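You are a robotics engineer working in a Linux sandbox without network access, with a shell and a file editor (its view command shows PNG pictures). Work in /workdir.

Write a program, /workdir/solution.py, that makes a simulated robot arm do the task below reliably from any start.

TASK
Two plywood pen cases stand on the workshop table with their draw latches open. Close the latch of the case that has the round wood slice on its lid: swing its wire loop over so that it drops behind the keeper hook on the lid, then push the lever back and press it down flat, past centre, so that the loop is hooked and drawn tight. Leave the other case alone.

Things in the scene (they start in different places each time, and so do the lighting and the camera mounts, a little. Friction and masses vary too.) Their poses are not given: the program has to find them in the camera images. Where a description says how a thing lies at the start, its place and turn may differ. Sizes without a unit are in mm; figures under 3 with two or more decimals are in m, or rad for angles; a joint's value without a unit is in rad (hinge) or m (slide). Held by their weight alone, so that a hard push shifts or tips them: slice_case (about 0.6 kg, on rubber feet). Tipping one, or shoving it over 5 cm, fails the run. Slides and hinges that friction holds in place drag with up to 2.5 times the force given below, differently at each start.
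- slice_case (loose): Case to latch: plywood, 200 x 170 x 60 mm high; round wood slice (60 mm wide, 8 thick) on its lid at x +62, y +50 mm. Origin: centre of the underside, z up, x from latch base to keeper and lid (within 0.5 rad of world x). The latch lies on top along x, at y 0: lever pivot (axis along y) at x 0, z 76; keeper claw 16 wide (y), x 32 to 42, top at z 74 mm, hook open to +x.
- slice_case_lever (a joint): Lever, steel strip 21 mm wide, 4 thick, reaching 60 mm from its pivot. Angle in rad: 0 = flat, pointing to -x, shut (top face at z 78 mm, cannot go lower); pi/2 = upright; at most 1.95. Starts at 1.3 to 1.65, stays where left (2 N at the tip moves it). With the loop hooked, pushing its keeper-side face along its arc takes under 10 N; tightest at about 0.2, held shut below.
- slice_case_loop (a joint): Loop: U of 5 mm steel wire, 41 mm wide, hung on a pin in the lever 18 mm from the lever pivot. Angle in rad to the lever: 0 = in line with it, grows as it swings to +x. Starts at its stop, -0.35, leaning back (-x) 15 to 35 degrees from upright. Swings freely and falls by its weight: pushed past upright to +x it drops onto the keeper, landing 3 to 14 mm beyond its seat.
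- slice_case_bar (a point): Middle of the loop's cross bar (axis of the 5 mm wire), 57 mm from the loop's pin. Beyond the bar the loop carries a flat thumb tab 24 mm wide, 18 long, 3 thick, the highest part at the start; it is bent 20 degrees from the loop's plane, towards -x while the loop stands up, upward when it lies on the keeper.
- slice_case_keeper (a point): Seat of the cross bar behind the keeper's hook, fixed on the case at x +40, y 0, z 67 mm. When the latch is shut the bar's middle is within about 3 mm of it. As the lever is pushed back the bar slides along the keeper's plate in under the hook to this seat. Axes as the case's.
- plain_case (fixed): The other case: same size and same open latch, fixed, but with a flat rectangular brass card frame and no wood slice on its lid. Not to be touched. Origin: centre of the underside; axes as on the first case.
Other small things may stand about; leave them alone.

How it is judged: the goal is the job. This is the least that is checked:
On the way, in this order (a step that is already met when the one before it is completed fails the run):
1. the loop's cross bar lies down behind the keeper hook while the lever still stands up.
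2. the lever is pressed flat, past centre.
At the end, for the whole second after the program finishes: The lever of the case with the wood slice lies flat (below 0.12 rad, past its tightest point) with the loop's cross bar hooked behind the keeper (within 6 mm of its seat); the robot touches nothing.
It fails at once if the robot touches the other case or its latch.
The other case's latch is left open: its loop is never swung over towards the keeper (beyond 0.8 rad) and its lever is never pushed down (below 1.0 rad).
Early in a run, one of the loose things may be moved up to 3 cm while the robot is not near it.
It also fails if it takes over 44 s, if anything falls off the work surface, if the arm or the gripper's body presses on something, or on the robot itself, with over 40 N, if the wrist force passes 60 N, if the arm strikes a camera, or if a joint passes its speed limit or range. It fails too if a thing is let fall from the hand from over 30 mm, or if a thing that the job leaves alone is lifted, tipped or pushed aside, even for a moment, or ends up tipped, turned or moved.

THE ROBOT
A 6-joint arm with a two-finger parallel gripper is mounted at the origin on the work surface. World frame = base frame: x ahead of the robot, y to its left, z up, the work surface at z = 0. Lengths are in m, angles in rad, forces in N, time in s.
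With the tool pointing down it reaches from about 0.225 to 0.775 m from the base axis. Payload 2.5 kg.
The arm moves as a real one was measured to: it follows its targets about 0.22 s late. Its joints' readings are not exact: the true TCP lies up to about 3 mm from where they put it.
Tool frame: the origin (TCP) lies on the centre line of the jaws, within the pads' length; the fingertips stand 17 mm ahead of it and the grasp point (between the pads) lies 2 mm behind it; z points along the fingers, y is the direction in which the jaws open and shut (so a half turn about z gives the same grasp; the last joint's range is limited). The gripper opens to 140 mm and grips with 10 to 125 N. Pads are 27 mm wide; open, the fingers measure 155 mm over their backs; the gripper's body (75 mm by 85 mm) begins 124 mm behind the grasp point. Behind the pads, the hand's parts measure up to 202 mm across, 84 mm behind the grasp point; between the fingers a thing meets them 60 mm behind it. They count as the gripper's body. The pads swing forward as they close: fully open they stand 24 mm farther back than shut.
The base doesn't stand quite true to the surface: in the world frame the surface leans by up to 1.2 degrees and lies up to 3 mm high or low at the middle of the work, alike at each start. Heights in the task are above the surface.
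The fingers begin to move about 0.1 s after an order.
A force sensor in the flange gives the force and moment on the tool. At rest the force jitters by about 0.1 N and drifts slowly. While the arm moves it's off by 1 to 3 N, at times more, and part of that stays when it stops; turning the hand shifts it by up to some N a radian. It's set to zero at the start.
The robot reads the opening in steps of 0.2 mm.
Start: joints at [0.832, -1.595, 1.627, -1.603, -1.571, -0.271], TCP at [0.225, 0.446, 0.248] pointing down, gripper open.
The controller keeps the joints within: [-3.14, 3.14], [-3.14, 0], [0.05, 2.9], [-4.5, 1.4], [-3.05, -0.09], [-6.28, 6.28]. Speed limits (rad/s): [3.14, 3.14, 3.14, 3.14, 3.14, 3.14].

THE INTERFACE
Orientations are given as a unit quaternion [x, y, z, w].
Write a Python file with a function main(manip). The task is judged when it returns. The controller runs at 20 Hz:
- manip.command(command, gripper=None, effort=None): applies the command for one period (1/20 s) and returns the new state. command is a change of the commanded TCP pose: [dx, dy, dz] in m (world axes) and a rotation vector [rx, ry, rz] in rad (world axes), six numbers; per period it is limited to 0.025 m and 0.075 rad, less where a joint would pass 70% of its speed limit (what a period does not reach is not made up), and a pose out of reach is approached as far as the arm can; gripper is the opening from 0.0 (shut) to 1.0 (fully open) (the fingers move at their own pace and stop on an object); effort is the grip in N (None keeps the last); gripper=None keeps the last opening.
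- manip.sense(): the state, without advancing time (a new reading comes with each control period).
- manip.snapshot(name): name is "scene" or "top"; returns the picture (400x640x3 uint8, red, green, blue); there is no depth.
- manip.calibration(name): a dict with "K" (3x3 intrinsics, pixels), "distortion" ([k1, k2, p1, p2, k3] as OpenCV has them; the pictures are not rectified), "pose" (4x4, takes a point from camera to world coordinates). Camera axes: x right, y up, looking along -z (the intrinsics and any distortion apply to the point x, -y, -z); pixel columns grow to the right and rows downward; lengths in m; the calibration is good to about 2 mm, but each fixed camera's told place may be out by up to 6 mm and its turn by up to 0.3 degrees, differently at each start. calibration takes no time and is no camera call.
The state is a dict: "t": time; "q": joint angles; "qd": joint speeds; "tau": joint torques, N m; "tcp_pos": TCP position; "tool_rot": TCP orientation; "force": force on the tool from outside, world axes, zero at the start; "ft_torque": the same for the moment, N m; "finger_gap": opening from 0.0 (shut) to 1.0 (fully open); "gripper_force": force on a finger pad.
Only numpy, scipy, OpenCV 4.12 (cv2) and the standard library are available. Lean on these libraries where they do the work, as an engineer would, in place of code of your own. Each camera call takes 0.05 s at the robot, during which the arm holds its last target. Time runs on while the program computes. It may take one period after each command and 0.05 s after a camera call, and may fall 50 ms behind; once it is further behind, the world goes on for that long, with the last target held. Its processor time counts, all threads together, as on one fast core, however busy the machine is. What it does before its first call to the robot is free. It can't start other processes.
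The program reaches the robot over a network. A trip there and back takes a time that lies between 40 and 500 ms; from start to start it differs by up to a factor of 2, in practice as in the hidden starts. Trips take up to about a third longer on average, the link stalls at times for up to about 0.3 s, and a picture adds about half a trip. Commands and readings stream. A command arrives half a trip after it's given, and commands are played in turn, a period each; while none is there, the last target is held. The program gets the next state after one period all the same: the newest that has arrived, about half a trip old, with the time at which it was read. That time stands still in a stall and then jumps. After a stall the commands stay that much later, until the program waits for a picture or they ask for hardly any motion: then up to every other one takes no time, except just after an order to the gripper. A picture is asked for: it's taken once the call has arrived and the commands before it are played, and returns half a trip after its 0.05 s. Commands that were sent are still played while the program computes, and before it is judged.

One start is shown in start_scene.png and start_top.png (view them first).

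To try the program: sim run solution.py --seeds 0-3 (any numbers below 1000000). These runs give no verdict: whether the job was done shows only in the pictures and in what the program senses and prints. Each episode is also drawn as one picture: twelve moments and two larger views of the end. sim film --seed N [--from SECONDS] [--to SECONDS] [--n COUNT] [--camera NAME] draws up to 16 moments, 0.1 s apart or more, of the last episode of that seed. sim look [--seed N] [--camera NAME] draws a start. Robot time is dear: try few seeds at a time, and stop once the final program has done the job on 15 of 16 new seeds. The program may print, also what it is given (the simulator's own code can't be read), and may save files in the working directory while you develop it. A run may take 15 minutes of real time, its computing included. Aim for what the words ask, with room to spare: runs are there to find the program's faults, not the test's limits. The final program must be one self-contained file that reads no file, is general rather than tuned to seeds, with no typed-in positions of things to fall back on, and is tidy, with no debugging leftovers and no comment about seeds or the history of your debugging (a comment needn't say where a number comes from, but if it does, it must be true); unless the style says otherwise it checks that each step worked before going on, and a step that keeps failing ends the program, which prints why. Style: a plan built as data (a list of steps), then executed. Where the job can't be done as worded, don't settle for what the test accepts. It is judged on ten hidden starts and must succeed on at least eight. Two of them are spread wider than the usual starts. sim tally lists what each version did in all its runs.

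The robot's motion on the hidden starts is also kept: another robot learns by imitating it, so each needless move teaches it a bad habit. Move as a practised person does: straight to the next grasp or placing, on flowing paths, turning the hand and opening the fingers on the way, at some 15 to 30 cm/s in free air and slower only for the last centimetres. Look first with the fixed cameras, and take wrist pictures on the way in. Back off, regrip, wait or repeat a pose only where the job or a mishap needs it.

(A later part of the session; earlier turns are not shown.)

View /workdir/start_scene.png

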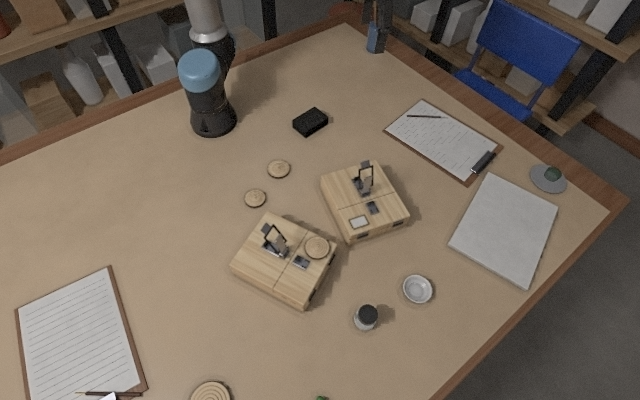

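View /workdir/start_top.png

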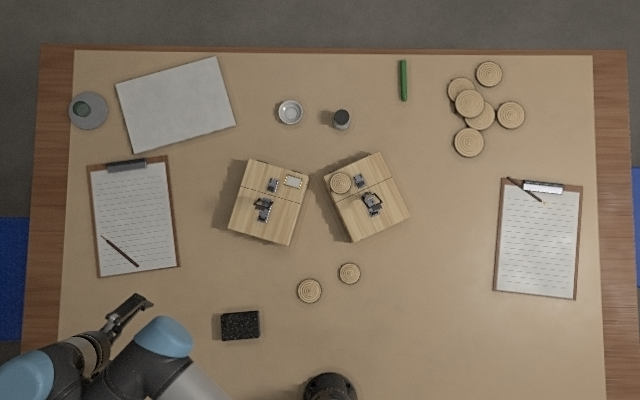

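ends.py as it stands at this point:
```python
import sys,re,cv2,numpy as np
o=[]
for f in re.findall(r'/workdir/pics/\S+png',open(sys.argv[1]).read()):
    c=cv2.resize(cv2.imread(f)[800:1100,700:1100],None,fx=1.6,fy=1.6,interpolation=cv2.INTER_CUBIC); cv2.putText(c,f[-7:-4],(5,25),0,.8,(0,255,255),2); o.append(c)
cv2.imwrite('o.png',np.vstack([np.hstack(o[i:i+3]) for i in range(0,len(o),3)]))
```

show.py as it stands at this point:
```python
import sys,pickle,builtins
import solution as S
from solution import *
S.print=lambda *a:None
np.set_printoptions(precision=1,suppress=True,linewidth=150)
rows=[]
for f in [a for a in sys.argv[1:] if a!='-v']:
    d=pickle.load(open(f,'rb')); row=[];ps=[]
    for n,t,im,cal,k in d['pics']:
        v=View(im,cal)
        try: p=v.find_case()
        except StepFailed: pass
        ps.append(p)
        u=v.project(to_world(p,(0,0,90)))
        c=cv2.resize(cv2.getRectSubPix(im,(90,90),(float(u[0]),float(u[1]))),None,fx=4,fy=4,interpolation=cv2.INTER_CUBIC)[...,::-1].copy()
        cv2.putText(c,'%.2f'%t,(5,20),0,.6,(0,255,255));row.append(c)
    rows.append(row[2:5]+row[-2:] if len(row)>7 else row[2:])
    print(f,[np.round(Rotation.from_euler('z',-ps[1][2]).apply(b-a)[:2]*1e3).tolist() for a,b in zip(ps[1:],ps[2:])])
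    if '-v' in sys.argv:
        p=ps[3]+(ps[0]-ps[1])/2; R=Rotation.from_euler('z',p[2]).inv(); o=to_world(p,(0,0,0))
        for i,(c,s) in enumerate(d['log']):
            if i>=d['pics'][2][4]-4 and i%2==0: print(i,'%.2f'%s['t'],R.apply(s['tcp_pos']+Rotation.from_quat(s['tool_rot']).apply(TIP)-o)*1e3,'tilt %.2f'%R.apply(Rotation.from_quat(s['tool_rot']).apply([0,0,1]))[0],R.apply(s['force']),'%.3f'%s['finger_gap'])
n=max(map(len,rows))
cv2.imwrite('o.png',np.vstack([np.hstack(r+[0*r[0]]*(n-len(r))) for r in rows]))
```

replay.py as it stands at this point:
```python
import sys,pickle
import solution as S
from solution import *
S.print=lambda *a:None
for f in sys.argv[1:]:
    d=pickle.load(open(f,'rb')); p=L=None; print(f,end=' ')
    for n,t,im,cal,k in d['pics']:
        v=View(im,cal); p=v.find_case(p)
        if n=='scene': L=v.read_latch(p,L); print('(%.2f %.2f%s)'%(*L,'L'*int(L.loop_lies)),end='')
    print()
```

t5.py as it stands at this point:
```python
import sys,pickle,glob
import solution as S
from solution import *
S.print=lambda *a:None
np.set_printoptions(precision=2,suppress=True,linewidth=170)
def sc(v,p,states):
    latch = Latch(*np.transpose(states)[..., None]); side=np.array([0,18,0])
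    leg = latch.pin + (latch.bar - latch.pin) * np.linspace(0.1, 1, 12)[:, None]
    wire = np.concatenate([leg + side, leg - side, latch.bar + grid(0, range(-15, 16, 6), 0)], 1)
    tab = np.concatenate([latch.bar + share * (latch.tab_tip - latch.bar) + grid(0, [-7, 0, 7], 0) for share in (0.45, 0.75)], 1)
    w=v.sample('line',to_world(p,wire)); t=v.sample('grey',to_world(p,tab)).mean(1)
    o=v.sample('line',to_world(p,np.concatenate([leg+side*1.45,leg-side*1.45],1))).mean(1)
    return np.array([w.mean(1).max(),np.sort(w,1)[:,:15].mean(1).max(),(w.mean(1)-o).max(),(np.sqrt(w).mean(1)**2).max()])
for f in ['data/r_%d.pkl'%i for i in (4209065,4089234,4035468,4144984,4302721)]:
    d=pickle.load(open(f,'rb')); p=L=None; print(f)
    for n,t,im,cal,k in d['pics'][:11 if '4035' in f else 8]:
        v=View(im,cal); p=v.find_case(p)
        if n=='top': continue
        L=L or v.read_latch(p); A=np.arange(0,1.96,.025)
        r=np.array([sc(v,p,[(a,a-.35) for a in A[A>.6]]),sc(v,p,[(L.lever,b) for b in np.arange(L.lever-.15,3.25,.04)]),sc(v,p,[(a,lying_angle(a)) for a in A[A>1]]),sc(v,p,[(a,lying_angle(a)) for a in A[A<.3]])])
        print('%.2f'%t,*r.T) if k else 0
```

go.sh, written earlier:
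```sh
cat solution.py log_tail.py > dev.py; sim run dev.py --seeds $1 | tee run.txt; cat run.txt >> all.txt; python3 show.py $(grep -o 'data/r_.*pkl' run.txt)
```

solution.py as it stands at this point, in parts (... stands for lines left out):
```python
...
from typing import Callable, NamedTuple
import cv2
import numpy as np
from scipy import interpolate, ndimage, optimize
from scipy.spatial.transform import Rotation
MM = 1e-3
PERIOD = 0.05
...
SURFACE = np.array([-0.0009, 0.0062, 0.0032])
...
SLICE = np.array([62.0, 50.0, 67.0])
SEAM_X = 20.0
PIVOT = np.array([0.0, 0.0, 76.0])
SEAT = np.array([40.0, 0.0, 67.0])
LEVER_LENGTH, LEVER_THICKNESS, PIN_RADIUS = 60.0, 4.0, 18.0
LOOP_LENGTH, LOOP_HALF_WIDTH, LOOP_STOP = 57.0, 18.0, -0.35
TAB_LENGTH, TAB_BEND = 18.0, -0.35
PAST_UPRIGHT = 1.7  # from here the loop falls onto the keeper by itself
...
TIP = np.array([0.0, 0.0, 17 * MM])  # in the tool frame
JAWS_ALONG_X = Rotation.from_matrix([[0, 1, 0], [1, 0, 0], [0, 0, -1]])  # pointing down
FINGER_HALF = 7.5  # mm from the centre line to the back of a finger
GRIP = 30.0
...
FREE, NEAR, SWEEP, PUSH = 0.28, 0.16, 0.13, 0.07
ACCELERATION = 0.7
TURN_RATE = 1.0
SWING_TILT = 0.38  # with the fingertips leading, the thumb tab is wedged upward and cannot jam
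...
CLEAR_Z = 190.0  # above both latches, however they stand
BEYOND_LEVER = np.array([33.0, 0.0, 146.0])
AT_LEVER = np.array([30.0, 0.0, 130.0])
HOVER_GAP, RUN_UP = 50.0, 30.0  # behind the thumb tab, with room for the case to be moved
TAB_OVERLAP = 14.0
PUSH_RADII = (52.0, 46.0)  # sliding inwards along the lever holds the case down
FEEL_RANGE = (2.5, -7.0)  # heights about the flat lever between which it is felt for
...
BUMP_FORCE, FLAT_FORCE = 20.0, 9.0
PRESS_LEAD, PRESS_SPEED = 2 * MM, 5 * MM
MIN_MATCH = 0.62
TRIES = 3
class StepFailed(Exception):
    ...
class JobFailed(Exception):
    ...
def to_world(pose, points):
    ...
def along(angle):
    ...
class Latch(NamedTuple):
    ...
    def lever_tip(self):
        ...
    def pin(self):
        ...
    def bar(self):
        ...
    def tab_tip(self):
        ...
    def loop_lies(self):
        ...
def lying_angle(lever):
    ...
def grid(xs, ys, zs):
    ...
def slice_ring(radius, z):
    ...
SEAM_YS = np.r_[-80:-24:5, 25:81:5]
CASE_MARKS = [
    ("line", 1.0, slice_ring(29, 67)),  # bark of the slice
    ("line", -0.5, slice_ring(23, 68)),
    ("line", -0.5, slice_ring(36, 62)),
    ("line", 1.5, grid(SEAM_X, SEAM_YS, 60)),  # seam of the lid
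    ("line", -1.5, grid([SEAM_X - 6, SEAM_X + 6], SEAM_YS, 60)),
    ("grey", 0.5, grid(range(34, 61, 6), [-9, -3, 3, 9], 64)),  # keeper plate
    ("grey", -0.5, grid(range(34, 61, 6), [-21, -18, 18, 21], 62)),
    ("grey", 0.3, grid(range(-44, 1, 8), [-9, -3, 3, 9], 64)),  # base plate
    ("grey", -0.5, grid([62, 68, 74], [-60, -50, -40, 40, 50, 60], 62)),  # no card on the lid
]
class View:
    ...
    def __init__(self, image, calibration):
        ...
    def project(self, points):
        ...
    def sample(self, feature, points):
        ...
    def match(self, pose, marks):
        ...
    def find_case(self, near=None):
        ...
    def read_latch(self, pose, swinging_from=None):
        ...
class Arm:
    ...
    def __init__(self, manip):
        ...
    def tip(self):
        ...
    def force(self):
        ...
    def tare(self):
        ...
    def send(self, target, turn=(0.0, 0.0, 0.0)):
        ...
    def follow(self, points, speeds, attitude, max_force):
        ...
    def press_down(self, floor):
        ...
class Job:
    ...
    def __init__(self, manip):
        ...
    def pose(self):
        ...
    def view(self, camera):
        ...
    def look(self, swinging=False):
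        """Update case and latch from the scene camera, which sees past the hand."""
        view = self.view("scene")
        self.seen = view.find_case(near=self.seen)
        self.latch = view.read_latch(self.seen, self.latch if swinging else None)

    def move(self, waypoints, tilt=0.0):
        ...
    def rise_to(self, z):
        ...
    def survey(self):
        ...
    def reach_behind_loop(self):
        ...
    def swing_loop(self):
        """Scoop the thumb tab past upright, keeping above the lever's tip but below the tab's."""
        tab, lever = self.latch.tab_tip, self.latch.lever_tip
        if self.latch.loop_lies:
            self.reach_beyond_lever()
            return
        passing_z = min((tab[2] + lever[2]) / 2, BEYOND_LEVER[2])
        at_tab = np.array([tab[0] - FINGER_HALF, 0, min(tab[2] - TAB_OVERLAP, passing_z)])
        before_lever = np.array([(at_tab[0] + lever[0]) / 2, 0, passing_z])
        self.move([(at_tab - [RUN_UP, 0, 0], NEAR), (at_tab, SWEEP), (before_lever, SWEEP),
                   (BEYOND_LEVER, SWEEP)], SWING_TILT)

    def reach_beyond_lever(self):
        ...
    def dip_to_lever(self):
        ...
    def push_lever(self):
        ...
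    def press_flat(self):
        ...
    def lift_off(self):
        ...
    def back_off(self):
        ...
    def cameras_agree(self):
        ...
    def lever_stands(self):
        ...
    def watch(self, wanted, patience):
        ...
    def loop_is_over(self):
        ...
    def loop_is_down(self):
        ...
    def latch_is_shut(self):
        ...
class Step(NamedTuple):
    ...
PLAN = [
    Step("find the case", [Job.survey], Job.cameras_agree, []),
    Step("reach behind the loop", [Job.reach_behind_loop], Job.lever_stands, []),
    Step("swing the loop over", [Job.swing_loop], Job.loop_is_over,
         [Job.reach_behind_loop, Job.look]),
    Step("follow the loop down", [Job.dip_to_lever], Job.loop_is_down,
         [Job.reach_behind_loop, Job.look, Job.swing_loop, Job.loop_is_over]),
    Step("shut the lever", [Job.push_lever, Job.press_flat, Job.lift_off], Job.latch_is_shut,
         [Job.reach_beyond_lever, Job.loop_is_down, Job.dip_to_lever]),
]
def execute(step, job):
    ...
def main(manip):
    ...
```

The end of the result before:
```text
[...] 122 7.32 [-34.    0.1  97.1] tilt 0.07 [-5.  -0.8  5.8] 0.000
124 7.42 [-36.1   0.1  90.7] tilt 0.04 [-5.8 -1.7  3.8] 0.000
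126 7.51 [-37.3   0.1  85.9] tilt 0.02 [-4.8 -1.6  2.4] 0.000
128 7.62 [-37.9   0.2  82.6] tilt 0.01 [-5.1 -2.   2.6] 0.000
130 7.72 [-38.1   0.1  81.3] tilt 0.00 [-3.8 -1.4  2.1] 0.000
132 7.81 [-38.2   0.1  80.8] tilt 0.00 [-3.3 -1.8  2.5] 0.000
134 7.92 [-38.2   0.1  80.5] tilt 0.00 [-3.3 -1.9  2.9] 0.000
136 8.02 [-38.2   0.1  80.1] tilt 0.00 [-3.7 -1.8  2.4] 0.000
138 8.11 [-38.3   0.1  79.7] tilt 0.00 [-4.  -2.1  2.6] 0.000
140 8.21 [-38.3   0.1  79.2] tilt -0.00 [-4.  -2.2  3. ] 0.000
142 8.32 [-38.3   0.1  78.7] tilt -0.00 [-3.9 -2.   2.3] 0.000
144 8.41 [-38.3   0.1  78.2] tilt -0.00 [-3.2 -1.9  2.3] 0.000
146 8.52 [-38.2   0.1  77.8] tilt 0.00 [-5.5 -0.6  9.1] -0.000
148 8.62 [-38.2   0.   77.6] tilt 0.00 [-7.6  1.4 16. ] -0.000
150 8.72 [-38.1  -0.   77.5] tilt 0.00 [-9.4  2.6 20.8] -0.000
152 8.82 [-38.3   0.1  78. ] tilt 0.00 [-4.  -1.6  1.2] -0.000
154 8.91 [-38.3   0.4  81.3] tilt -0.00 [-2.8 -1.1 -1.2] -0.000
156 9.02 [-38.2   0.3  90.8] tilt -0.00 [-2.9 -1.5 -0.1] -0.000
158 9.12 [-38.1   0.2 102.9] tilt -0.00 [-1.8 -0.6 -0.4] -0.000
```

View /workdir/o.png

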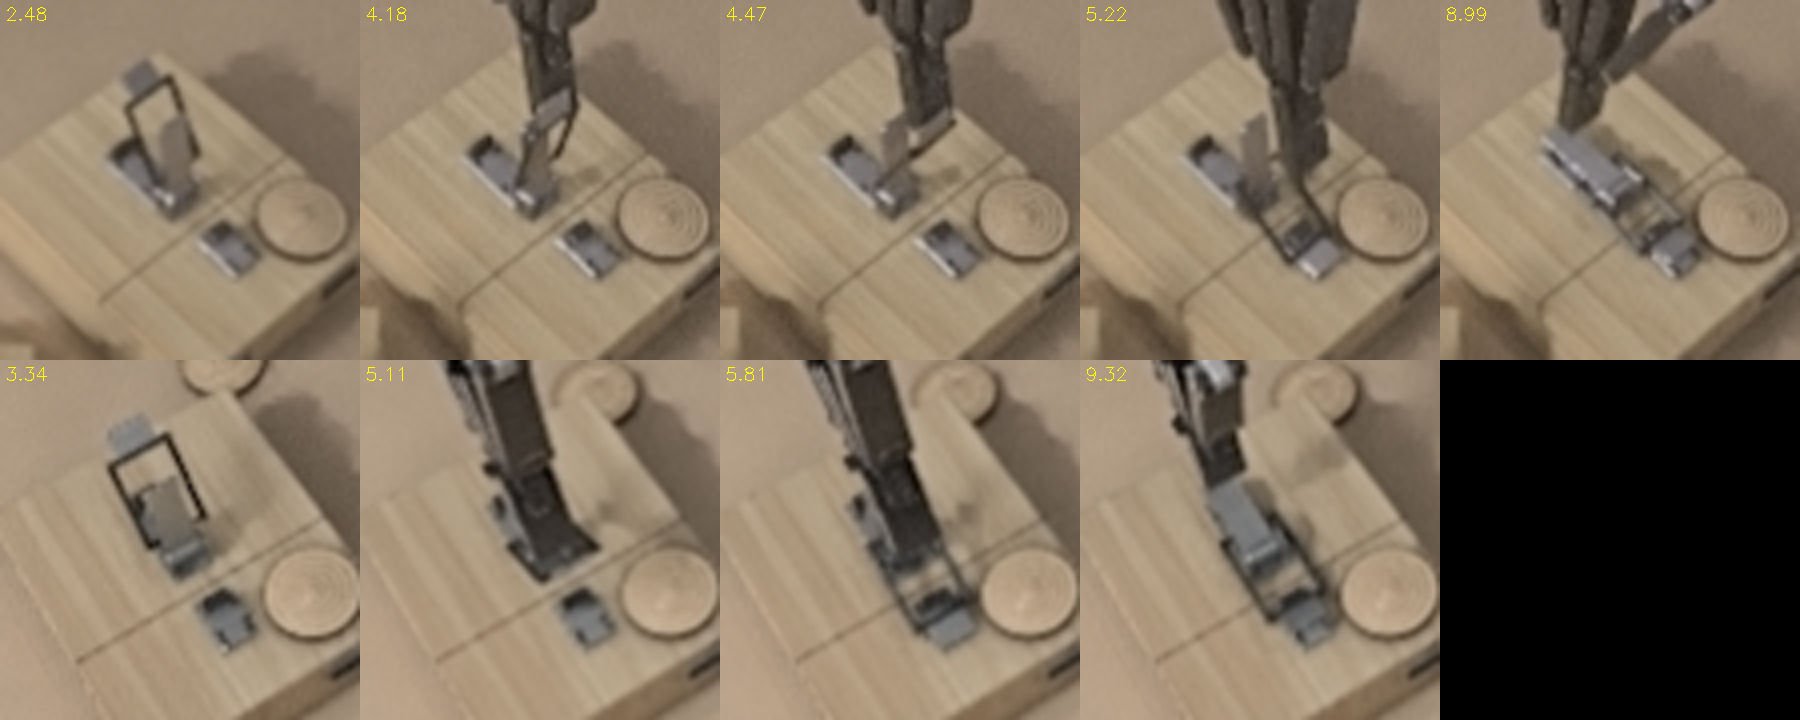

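```bash
cd /workdir; python3 - <<'E'
s=open('solution.py').read()
a="        self.seen = view.find_case(near=self.seen)\n"
assert a in s
s=s.replace(a,"""        before, self.seen = self.seen, view.find_case(near=self.seen)
        shift = np.linalg.norm((self.seen - before)[:2]) / MM
        if self.correction is not None and shift > 4:
            print(f"The case has moved by {shift:.0f} mm (seen at {self.manip.sense()['t']:.1f} s).")
""")
a='''        tab, lever = self.latch.tab_tip, self.latch.lever_tip
'''
s=s.replace(a,'').replace("        passing_z = min",a+"        passing_z = min")
open('solution.py','w').write(s)
E
sim run solution.py --seeds 400-405 | tee f1.txt | grep -v drawn; python3 ends.py f1.txt
```

View /workdir/o.png

```text
seed 400: ran (10.72 s, 0.1 s of it while the program computed)
  peaks (forces smoothed over 0.04 s; joint_speed as a share of its limit): {'wrist_N': 20.86, 'joint_speed': 0.26}
  printed:
    The case has moved by 26 mm (seen at 3.5 s).
    The latch is shut.
seed 401: ran (8.94 s, 0.08 s of it while the program computed)
  peaks (forces smoothed over 0.04 s; joint_speed as a share of its limit): {'wrist_N': 18.59, 'joint_speed': 0.45}
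  printed:
    The case has moved by 18 mm (seen at 1.9 s).
    The latch is shut.
seed 402: ran (10.8 s, 0.16 s of it while the program computed)
  peaks (forces smoothed over 0.04 s; joint_speed as a share of its limit): {'wrist_N': 18.08, 'joint_speed': 0.28}
  printed:
    The case has moved by 19 mm (seen at 3.8 s).
    The latch is shut.
seed 403: ran (10.84 s, 0.1 s of it while the program computed)
  peaks (forces smoothed over 0.04 s; joint_speed as a share of its limit): {'wrist_N': 17.88, 'joint_speed': 0.34}
  printed:
    The case has moved by 24 mm (seen at 3.6 s).
    The latch is shut.
seed 404: ran (9.32 s, 0.06 s of it while the program computed)
  peaks (forces smoothed over 0.04 s; joint_speed as a share of its limit): {'wrist_N': 21.14, 'joint_speed': 0.37}
  printed:
    The case has moved by 24 mm (seen at 2.0 s).
    The latch is shut.
seed 405: ran (11.66 s, 0.05 s of it while the program computed)
  peaks (forces smoothed over 0.04 s; joint_speed as a share of its limit): {'wrist_N': 17.49, 'joint_speed': 0.35}
  printed:
    The case has moved by 21 mm (seen at 5.8 s).
    The latch is shut.
6 run
```

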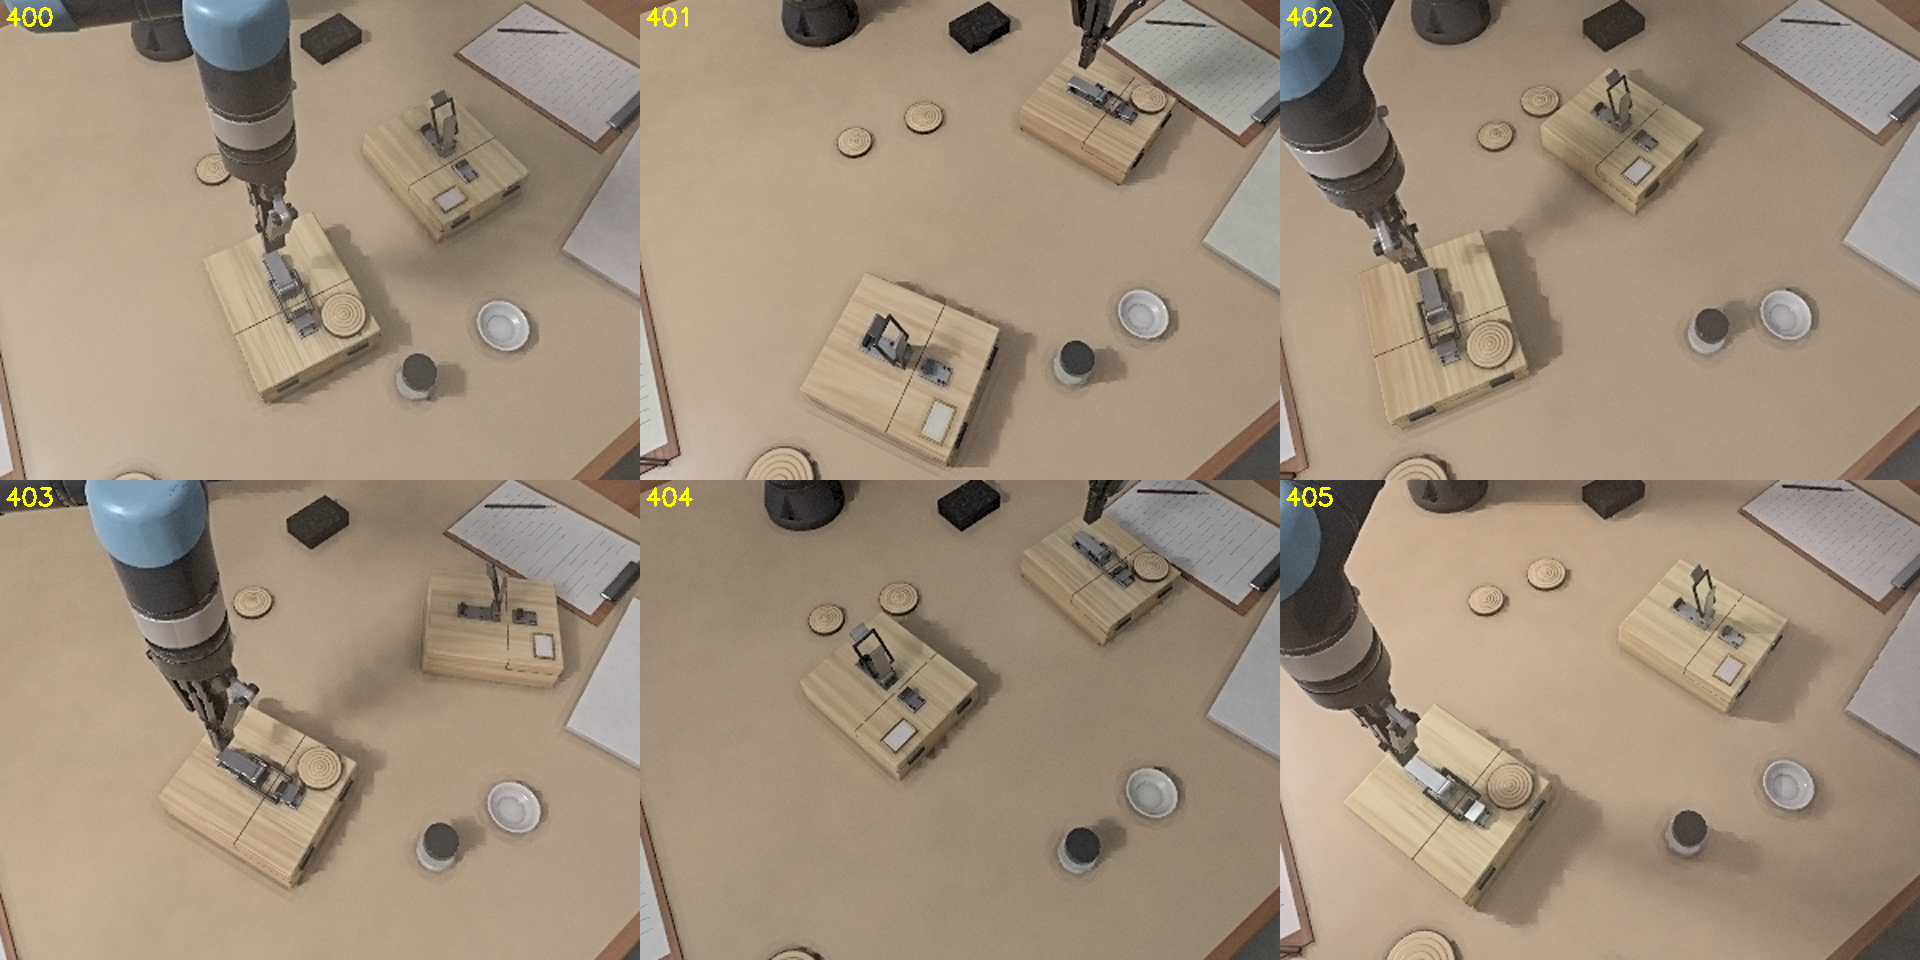

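```bash
cd /workdir; sim run solution.py --seeds 406-411 | tee f1.txt | grep -v drawn; python3 ends.py f1.txt
```

View /workdir/o.png

```text
seed 406: ran (9.4 s, 0.06 s of it while the program computed)
  peaks (forces smoothed over 0.04 s; joint_speed as a share of its limit): {'wrist_N': 24.8, 'joint_speed': 0.36}
  printed:
    The case has moved by 29 mm (seen at 4.3 s).
    The latch is shut.
seed 407: ran (9.95 s, 0.13 s of it while the program computed)
  peaks (forces smoothed over 0.04 s; joint_speed as a share of its limit): {'wrist_N': 19.87, 'joint_speed': 0.29}
  printed:
    The case has moved by 17 mm (seen at 4.5 s).
    The latch is shut.
seed 408: ran (9.98 s, 0.08 s of it while the program computed)
  peaks (forces smoothed over 0.04 s; joint_speed as a share of its limit): {'wrist_N': 23.25, 'joint_speed': 0.2}
  printed:
    The case has moved by 24 mm (seen at 2.5 s).
    The latch is shut.
seed 409: ran (9.47 s, 0.05 s of it while the program computed)
  peaks (forces smoothed over 0.04 s; joint_speed as a share of its limit): {'wrist_N': 20.74, 'joint_speed': 0.4}
  printed:
    The case has moved by 30 mm (seen at 4.2 s).
    The case has moved by 12 mm (seen at 8.1 s).
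    The latch is shut.
seed 410: ran (10.02 s, 0.05 s of it while the program computed)
  peaks (forces smoothed over 0.04 s; joint_speed as a share of its limit): {'wrist_N': 25.65, 'joint_speed': 0.33}
  printed:
    The case has moved by 19 mm (seen at 3.9 s).
    The latch is shut.
seed 411: ran (10.57 s, 0.06 s of it while the program computed)
  peaks (forces smoothed over 0.04 s; joint_speed as a share of its limit): {'wrist_N': 18.91, 'joint_speed': 0.35}
  printed:
    The case has moved by 26 mm (seen at 3.3 s).
    The latch is shut.
6 run
```

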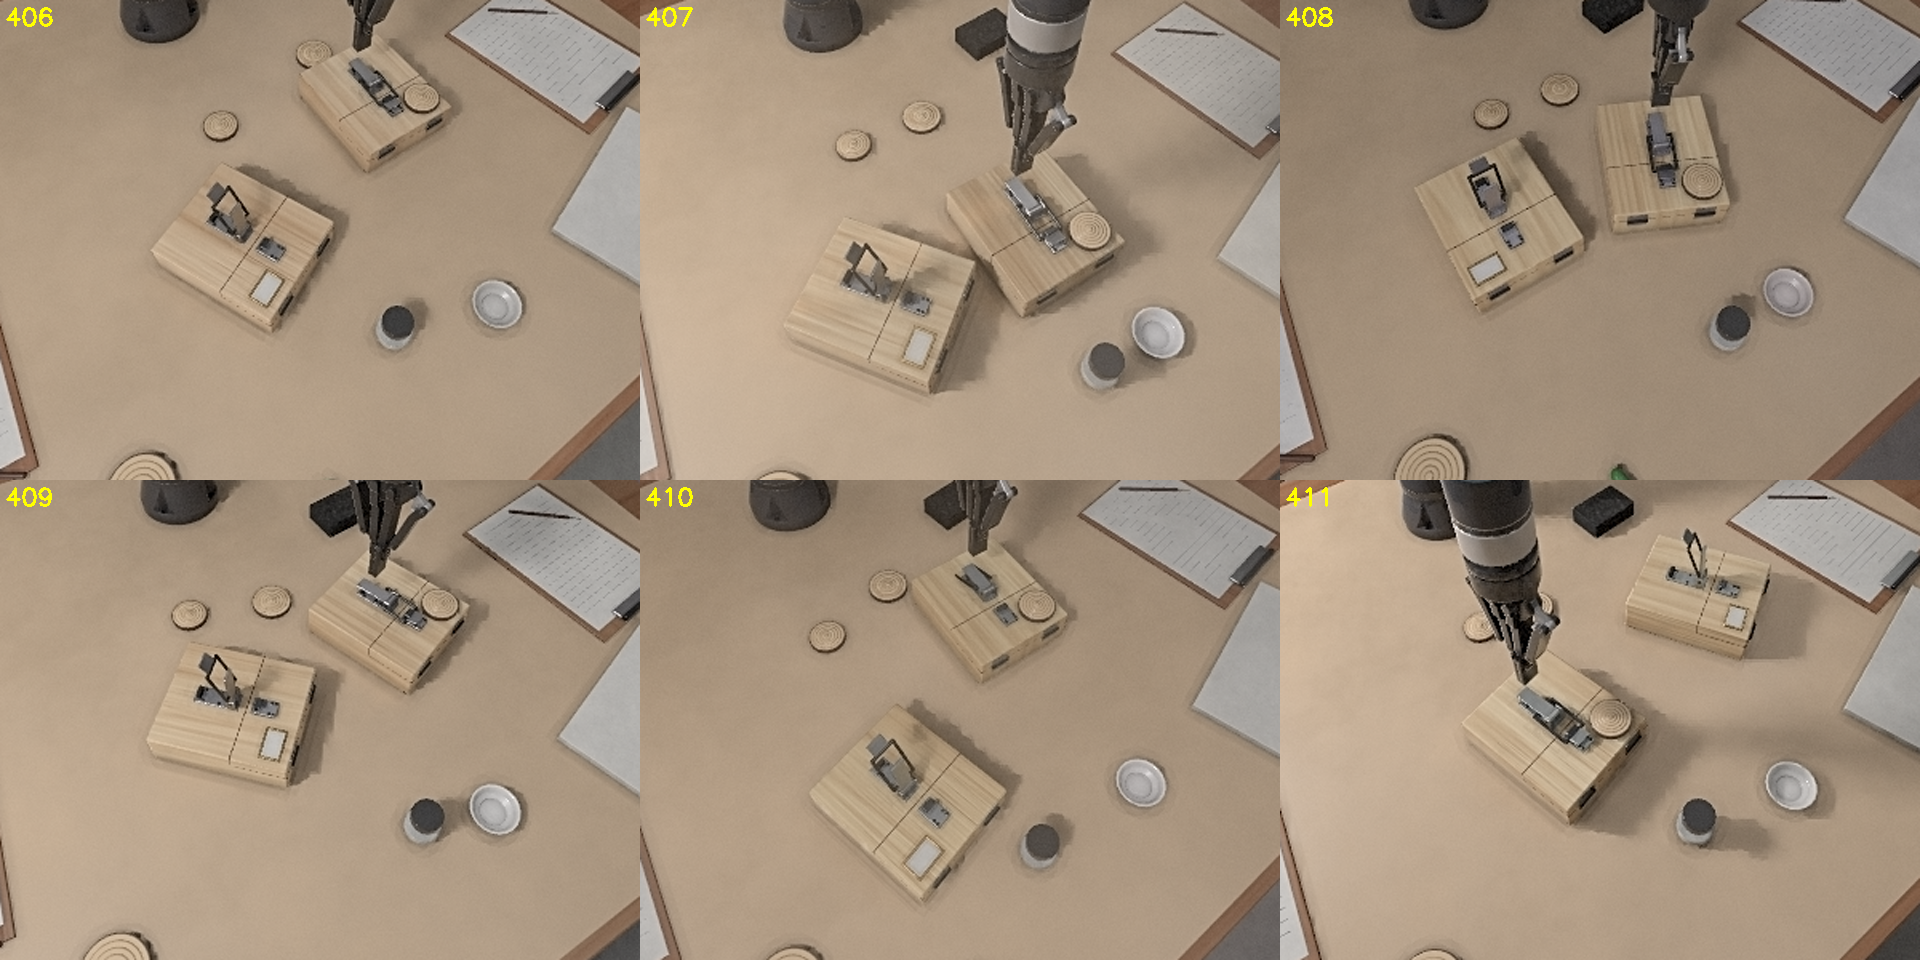

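```bash
cd /workdir; bash go.sh 409-410 >/dev/null; F=$(grep -o 'data/r_.*pkl' run.txt); python3 show.py -v $F; python3 replay.py $F; sed -i "s/^for f in .*/for f in sys.argv[1:]:/" t5.py; python3 t5.py $F
```

View /workdir/o.png

```text
data/r_4008297.pkl [[0.0, -0.0], [0.0, 0.0], [-15.0, 25.0], [-0.0, -0.0], [-11.0, 4.0]]
32 2.01 [-87.9  66.9 196.4] tilt 0.00 [2.3 0.4 0.3] 0.000
34 2.11 [-83.7  43.7 194. ] tilt -0.00 [ 2.2 -1.  -0.6] 0.000
36 2.38 [-77.6   7.1 190.2] tilt -0.00 [ 2.6 -0.4 -0.3] 0.000
38 2.48 [-77.1   3.4 189.8] tilt -0.00 [ 2.1 -0.3  0.3] 0.000
40 2.58 [-76.7   1.4 188.4] tilt 0.00 [2.3 0.1 1.1] 0.000
42 2.68 [-75.9   0.6 182.8] tilt 0.01 [ 2.6 -0.7  1.5] 0.000
44 2.77 [-74.3   0.3 172.6] tilt 0.03 [ 2.1 -0.8  0.3] 0.000
46 2.88 [-70.6   0.2 159.3] tilt 0.07 [ 1.8 -0.8 -0.5] 0.000
48 2.98 [-65.6   0.2 152.1] tilt 0.10 [ 1.4 -1.1  0.4] 0.000
50 3.08 [-56.5   0.2 148.3] tilt 0.14 [ 1.4 -0.1  0.5] 0.000
52 3.18 [-43.7   0.2 146.5] tilt 0.17 [ 0.8 -0.2 -0. ] 0.000
54 3.27 [-32.1   0.1 146. ] tilt 0.20 [ 0.8 -0.4  0.3] 0.000
56 3.38 [-19.3   0.1 145.8] tilt 0.24 [ 0.2 -0.6  0.3] -0.000
58 3.48 [ -6.3   0.  145.8] tilt 0.27 [ 0.6 -0.4  0. ] -0.000
60 3.58 [  6.5   0.  145.8] tilt 0.30 [ 0.2  0.  -0.1] -0.000
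62 3.84 [ 28.7   0.1 146. ] tilt 0.36 [ 0.7 -0.5  0.2] -0.000
64 3.95 [ 31.2   0.1 146. ] tilt 0.37 [ 1.  -0.2  0.5] -0.000
66 4.05 [ 32.    0.  144.6] tilt 0.37 [ 1.  -0.4  0.7] -0.000
68 4.48 [ 30.2  -0.1 131. ] tilt 0.37 [ 1.1 -0.4  0.2] -0.000
70 4.58 [ 30.1  -0.1 130.5] tilt 0.37 [ 1.1 -0.5  0.8] -0.000
72 4.67 [ 29.6   0.5 130.3] tilt 0.37 [ 1.  -0.2  0.8] -0.000
74 4.78 [ 27.3   3.4 130.1] tilt 0.36 [ 1.2 -0.8  0.4] -0.000
76 4.88 [ 23.5   7.6 129.9] tilt 0.34 [ 1.9 -1.1  0.9] -0.000
78 4.97 [ 19.2  11.5 129.7] tilt 0.33 [1.4 0.2 0.2] -0.000
80 5.08 [ 13.5  15.7 129.4] tilt 0.31 [ 1.4 -0.9  0.4] -0.000
82 5.18 [  7.8  19.  129. ] tilt 0.28 [ 1.7 -0.4 -0.1] -0.000
84 5.28 [  2.4  21.5 128.5] tilt 0.26 [ 5.9 -1.7  0. ] -0.000
86 5.38 [ -3.5  23.5 128.1] tilt 0.24 [ 4.5 -0.8  1.6] -0.000
88 5.48 [-10.2  24.3 127.5] tilt 0.22 [ 5.3 -0.5  5.7] -0.000
90 5.58 [-16.7  24.5 125.9] tilt 0.20 [ 5.2 -0.2  5.7] -0.000
92 5.68 [-23.2  24.6 123.3] tilt 0.18 [ 5.1 -0.4  4.8] -0.000
94 5.78 [-29.1  24.7 120.1] tilt 0.16 [ 4.5 -0.3  6.5] -0.000
96 5.88 [-34.6  24.6 116. ] tilt 0.13 [ 3.8 -0.   6.4] -0.000
98 5.97 [-39.2  24.6 111.6] tilt 0.11 [2.8 0.3 7.2] -0.000
100 6.08 [-43.8  24.6 105.7] tilt 0.09 [1.8 0.1 7.5] -0.000
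102 6.18 [-47.3  24.6  99.7] tilt 0.07 [ 1.  -0.2  9.2] 0.000
104 6.28 [-49.8  24.6  93.4] tilt 0.04 [-1.1 -1.1  8.6] 0.000
106 6.38 [-51.5  24.6  87.7] tilt 0.02 [-2.   0.2  7.3] 0.000
108 6.47 [-52.5  24.6  83.6] tilt 0.01 [-2.  -0.8  6.3] 0.000
110 6.58 [-52.9  24.6  81.6] tilt 0.00 [-1.6 -1.1  5.4] 0.000
112 6.68 [-53.   24.6  80.8] tilt 0.00 [-1.  -0.8  5.4] 0.000
114 6.78 [-53.1  24.6  80.5] tilt 0.00 [-0.6 -0.9  5.3] 0.000
116 6.88 [-53.1  24.6  80.1] tilt 0.00 [-0.9 -1.2  4.9] 0.000
118 6.98 [-53.2  24.6  79.7] tilt -0.00 [-1.3 -1.1  5. ] 0.000
120 7.08 [-53.2  24.6  79.2] tilt -0.00 [-1.7 -1.   4.8] 0.000
122 7.18 [-53.2  24.6  78.7] tilt -0.00 [-1.6 -1.2  4.8] 0.000
124 7.28 [-53.2  24.6  78.2] tilt -0.00 [-1.5 -1.1  5.4] 0.000
126 7.38 [-53.1  24.6  77.8] tilt -0.00 [-2.1 -0.9  8.8] -0.000
128 7.48 [-53.   24.6  77.6] tilt 0.00 [-5.5 -0.1 16.6] -0.000
130 7.58 [-53.   24.5  77.4] tilt 0.00 [-8.4  0.1 23.1] -0.000
132 7.68 [-53.1  24.6  77.7] tilt 0.00 [-4.1 -0.6  9.9] -0.000
134 7.78 [-53.2  24.8  80.3] tilt -0.00 [ 2.1 -0.3 -0.1] -0.000
136 7.88 [-53.1  24.8  88.1] tilt -0.00 [ 2.4 -0.6  0. ] -0.000
138 7.97 [-52.9  24.7  98.6] tilt -0.00 [ 1.2  0.2 -0.1] -0.000
data/r_4023063.pkl [[-0.0, 1.0], [-18.0, 2.0], [-0.0, 0.0], [0.0, 0.0], [-0.0, 0.0], [-0.0, 1.0]]
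30 1.99 [-96.8  56.2 197.3] tilt 0.00 [ 0.2  0.1 -0.6] 0.000
32 2.09 [-85.9  35.5 194.5] tilt 0.00 [ 0.2  0.4 -0.1] 0.000
34 2.42 [-68.4   0.9 190. ] tilt -0.00 [0.2 0.8 0.2] 0.000
36 2.52 [-67.3  -1.2 189.7] tilt 0.00 [0.7 1.2 0.7] 0.000
38 2.62 [-66.8  -2.1 188.3] tilt 0.00 [0.9 0.7 0.6] 0.000
40 2.73 [-66.   -2.4 182.5] tilt 0.01 [0.8 0.1 0.6] 0.000
42 2.83 [-64.2  -2.5 171.3] tilt 0.03 [ 0.  -0.6  0.8] 0.000
44 2.93 [-60.6  -2.6 158.7] tilt 0.07 [ 0.5  0.1 -0.7] 0.000
46 3.02 [-55.8  -2.6 151.8] tilt 0.09 [-0.   1.1 -0. ] 0.000
48 3.12 [-47.1  -2.6 148.1] tilt 0.13 [-0.2 -0.   0.9] 0.000
50 3.23 [-34.6  -2.6 146.4] tilt 0.16 [0.5 0.4 0.6] 0.000
52 3.33 [-23.2  -2.6 146. ] tilt 0.19 [-0.6 -0.   0.6] 0.000
54 3.42 [-10.7  -2.6 145.8] tilt 0.22 [0.1 1.3 0.9] -0.000
56 3.52 [  1.9  -2.7 145.9] tilt 0.25 [-0.   0.8 -0.2] -0.000
58 3.62 [ 14.5  -2.7 145.9] tilt 0.28 [ 0.6  0.5 -0.8] -0.000
60 4.17 [ 50.6  -2.8 146.2] tilt 0.37 [0.3 0.2 0.1] -0.000
62 4.28 [ 51.1  -2.8 146.3] tilt 0.37 [0.  0.6 0.4] -0.000
64 4.38 [ 51.   -2.7 146.3] tilt 0.37 [0.8 0.6 0.4] -0.000
66 4.47 [ 48.5  -2.3 146.2] tilt 0.37 [0.5 0.2 0.3] -0.000
68 4.58 [ 41.9  -1.2 146.1] tilt 0.37 [0.8 0.4 0.6] -0.000
70 5.12 [ 30.3   0.2 130.6] tilt 0.37 [0.8 0.3 0.3] -0.000
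72 5.22 [ 30.2   0.2 130.3] tilt 0.37 [0.5 0.5 0.2] -0.000
74 5.33 [ 29.2   0.2 130.1] tilt 0.37 [0.9 0.4 0.4] -0.000
76 5.43 [ 25.7   0.2 129.7] tilt 0.35 [ 0.3  0.4 -0. ] -0.000
78 5.53 [ 21.    0.2 129.2] tilt 0.34 [ 0.8 -0.   0. ] -0.000
80 5.62 [ 15.1   0.2 128.5] tilt 0.31 [1.2 0.2 0.1] -0.000
82 5.73 [  8.3   0.2 127.7] tilt 0.29 [4.2 0.5 0.5] -0.000
84 5.83 [  2.    0.2 126.7] tilt 0.26 [3.  0.6 2.6] -0.000
86 5.92 [ -3.7   0.2 125.2] tilt 0.24 [2.3 0.7 2.6] -0.000
88 6.03 [ -9.9   0.2 122.5] tilt 0.21 [ 2.6 -0.1  3.8] -0.000
90 6.13 [-16.1   0.2 118.8] tilt 0.18 [1.9 0.1 4.5] -0.000
92 6.23 [-21.3   0.2 114.8] tilt 0.16 [ 1.3 -0.4  4.4] -0.000
94 6.33 [-25.9   0.3 110. ] tilt 0.13 [-0.   0.1  4.6] -0.000
96 6.42 [-29.6   0.3 105. ] tilt 0.11 [ 0.4 -0.3  4.2] -0.000
98 6.53 [-32.9   0.3  99.1] tilt 0.08 [-1.3  0.3  4.7] 0.000
100 6.62 [-35.3   0.3  92.8] tilt 0.05 [-1.6 -0.5  4.7] 0.000
102 6.72 [-36.9   0.3  87. ] tilt 0.03 [-2.   0.2  3.5] 0.000
104 6.83 [-37.7   0.3  83.3] tilt 0.01 [-0.8  0.3  3.3] 0.000
106 6.92 [-37.9   0.3  81.6] tilt 0.01 [-0.6  0.2  2.7] 0.000
108 7.03 [-38.1   0.3  80.9] tilt 0.00 [-0.7  0.5  2.9] 0.000
110 7.12 [-38.1   0.3  80.6] tilt 0.00 [-0.3  0.4  3. ] 0.000
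112 7.22 [-38.1   0.3  80.4] tilt 0.00 [-0.3  0.3  3.2] 0.000
114 7.33 [-38.1   0.3  80. ] tilt 0.00 [-0.8  0.4  3.1] 0.000
116 7.42 [-38.1   0.3  79.5] tilt 0.00 [-0.9  0.4  3.1] 0.000
118 7.53 [-38.2   0.3  79. ] tilt 0.00 [-0.8  0.5  2.9] 0.000
120 7.62 [-38.2   0.3  78.6] tilt 0.00 [-0.7  0.3  3. ] 0.000
122 7.72 [-38.2   0.3  78.1] tilt 0.00 [-0.9  0.4  3.8] 0.000
124 7.83 [-38.1   0.3  77.8] tilt 0.00 [-4.  -0.  11.4] -0.000
126 7.93 [-38.    0.3  77.6] tilt 0.00 [-7.4 -0.4 19. ] -0.000
128 8.03 [-37.9   0.3  77.4] tilt 0.00 [-9.9 -0.6 25. ] 0.000
130 8.12 [-38.1   0.3  77.7] tilt 0.00 [-5.3 -0.1 12.3] 0.000
132 8.22 [-38.3   0.3  80.3] tilt -0.00 [ 0.6  0.5 -1.3] -0.000
134 8.33 [-38.2   0.3  89. ] tilt -0.00 [ 1.1  0.6 -0.7] -0.000
136 8.43 [-38.    0.3 100.7] tilt -0.00 [ 0.2  0.5 -0.3] -0.000
data/r_4008297.pkl (1.62 1.27)(1.62 1.27)(1.62 1.96)(1.62 3.28)(1.65 3.63L)(0.43 3.43L)
data/r_4023063.pkl (1.53 1.18)(1.53 1.18)(1.53 1.58)(1.53 1.78)(1.53 2.21)(0.98 3.57L)(0.00 3.30L)
data/r_4008297.pkl
2.33 [0.72 0.34 0.27 0.3 ] [0.65 0.13 0.13 0.13] [0.5  0.12 0.07 0.1 ] [0.72 0.29 0.24 0.25]
3.74 [0.47 0.64 0.26 0.28] [0.3  0.57 0.12 0.11] [0.11 0.13 0.07 0.11] [0.44 0.64 0.23 0.23]
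4.26 [0.46 0.47 0.31 0.33] [0.25 0.29 0.15 0.13] [ 0.08  0.23 -0.01  0.15] [0.42 0.44 0.27 0.28]
4.43 [0.33 0.34 0.51 0.23] [0.12 0.17 0.29 0.09] [0.12 0.05 0.3  0.08] [0.27 0.29 0.46 0.2 ]
8.19 [0.2  0.23 0.38 0.58] [0.05 0.09 0.21 0.46] [0.08 0.05 0.2  0.47] [0.15 0.19 0.35 0.57]
data/r_4023063.pkl
2.33 [0.62 0.3  0.18 0.18] [0.51 0.16 0.06 0.05] [0.5  0.1  0.08 0.06] [0.61 0.27 0.14 0.14]
3.91 [0.32 0.33 0.18 0.18] [0.2  0.17 0.07 0.05] [0.16 0.2  0.08 0.08] [0.3  0.29 0.15 0.14]
4.13 [0.28 0.31 0.19 0.2 ] [0.13 0.15 0.07 0.05] [0.04 0.09 0.06 0.09] [0.25 0.27 0.16 0.16]
4.82 [0.33 0.35 0.18 0.18] [0.21 0.22 0.07 0.06] [0.17 0.22 0.09 0.07] [0.31 0.32 0.15 0.14]
5.03 [0.29 0.31 0.19 0.18] [0.16 0.16 0.07 0.06] [0.11 0.15 0.09 0.06] [0.26 0.28 0.16 0.15]
8.66 [0.14 0.2  0.18 0.23] [0.03 0.04 0.05 0.06] [0.01 0.   0.07 0.16] [0.09 0.14 0.14 0.18]
```

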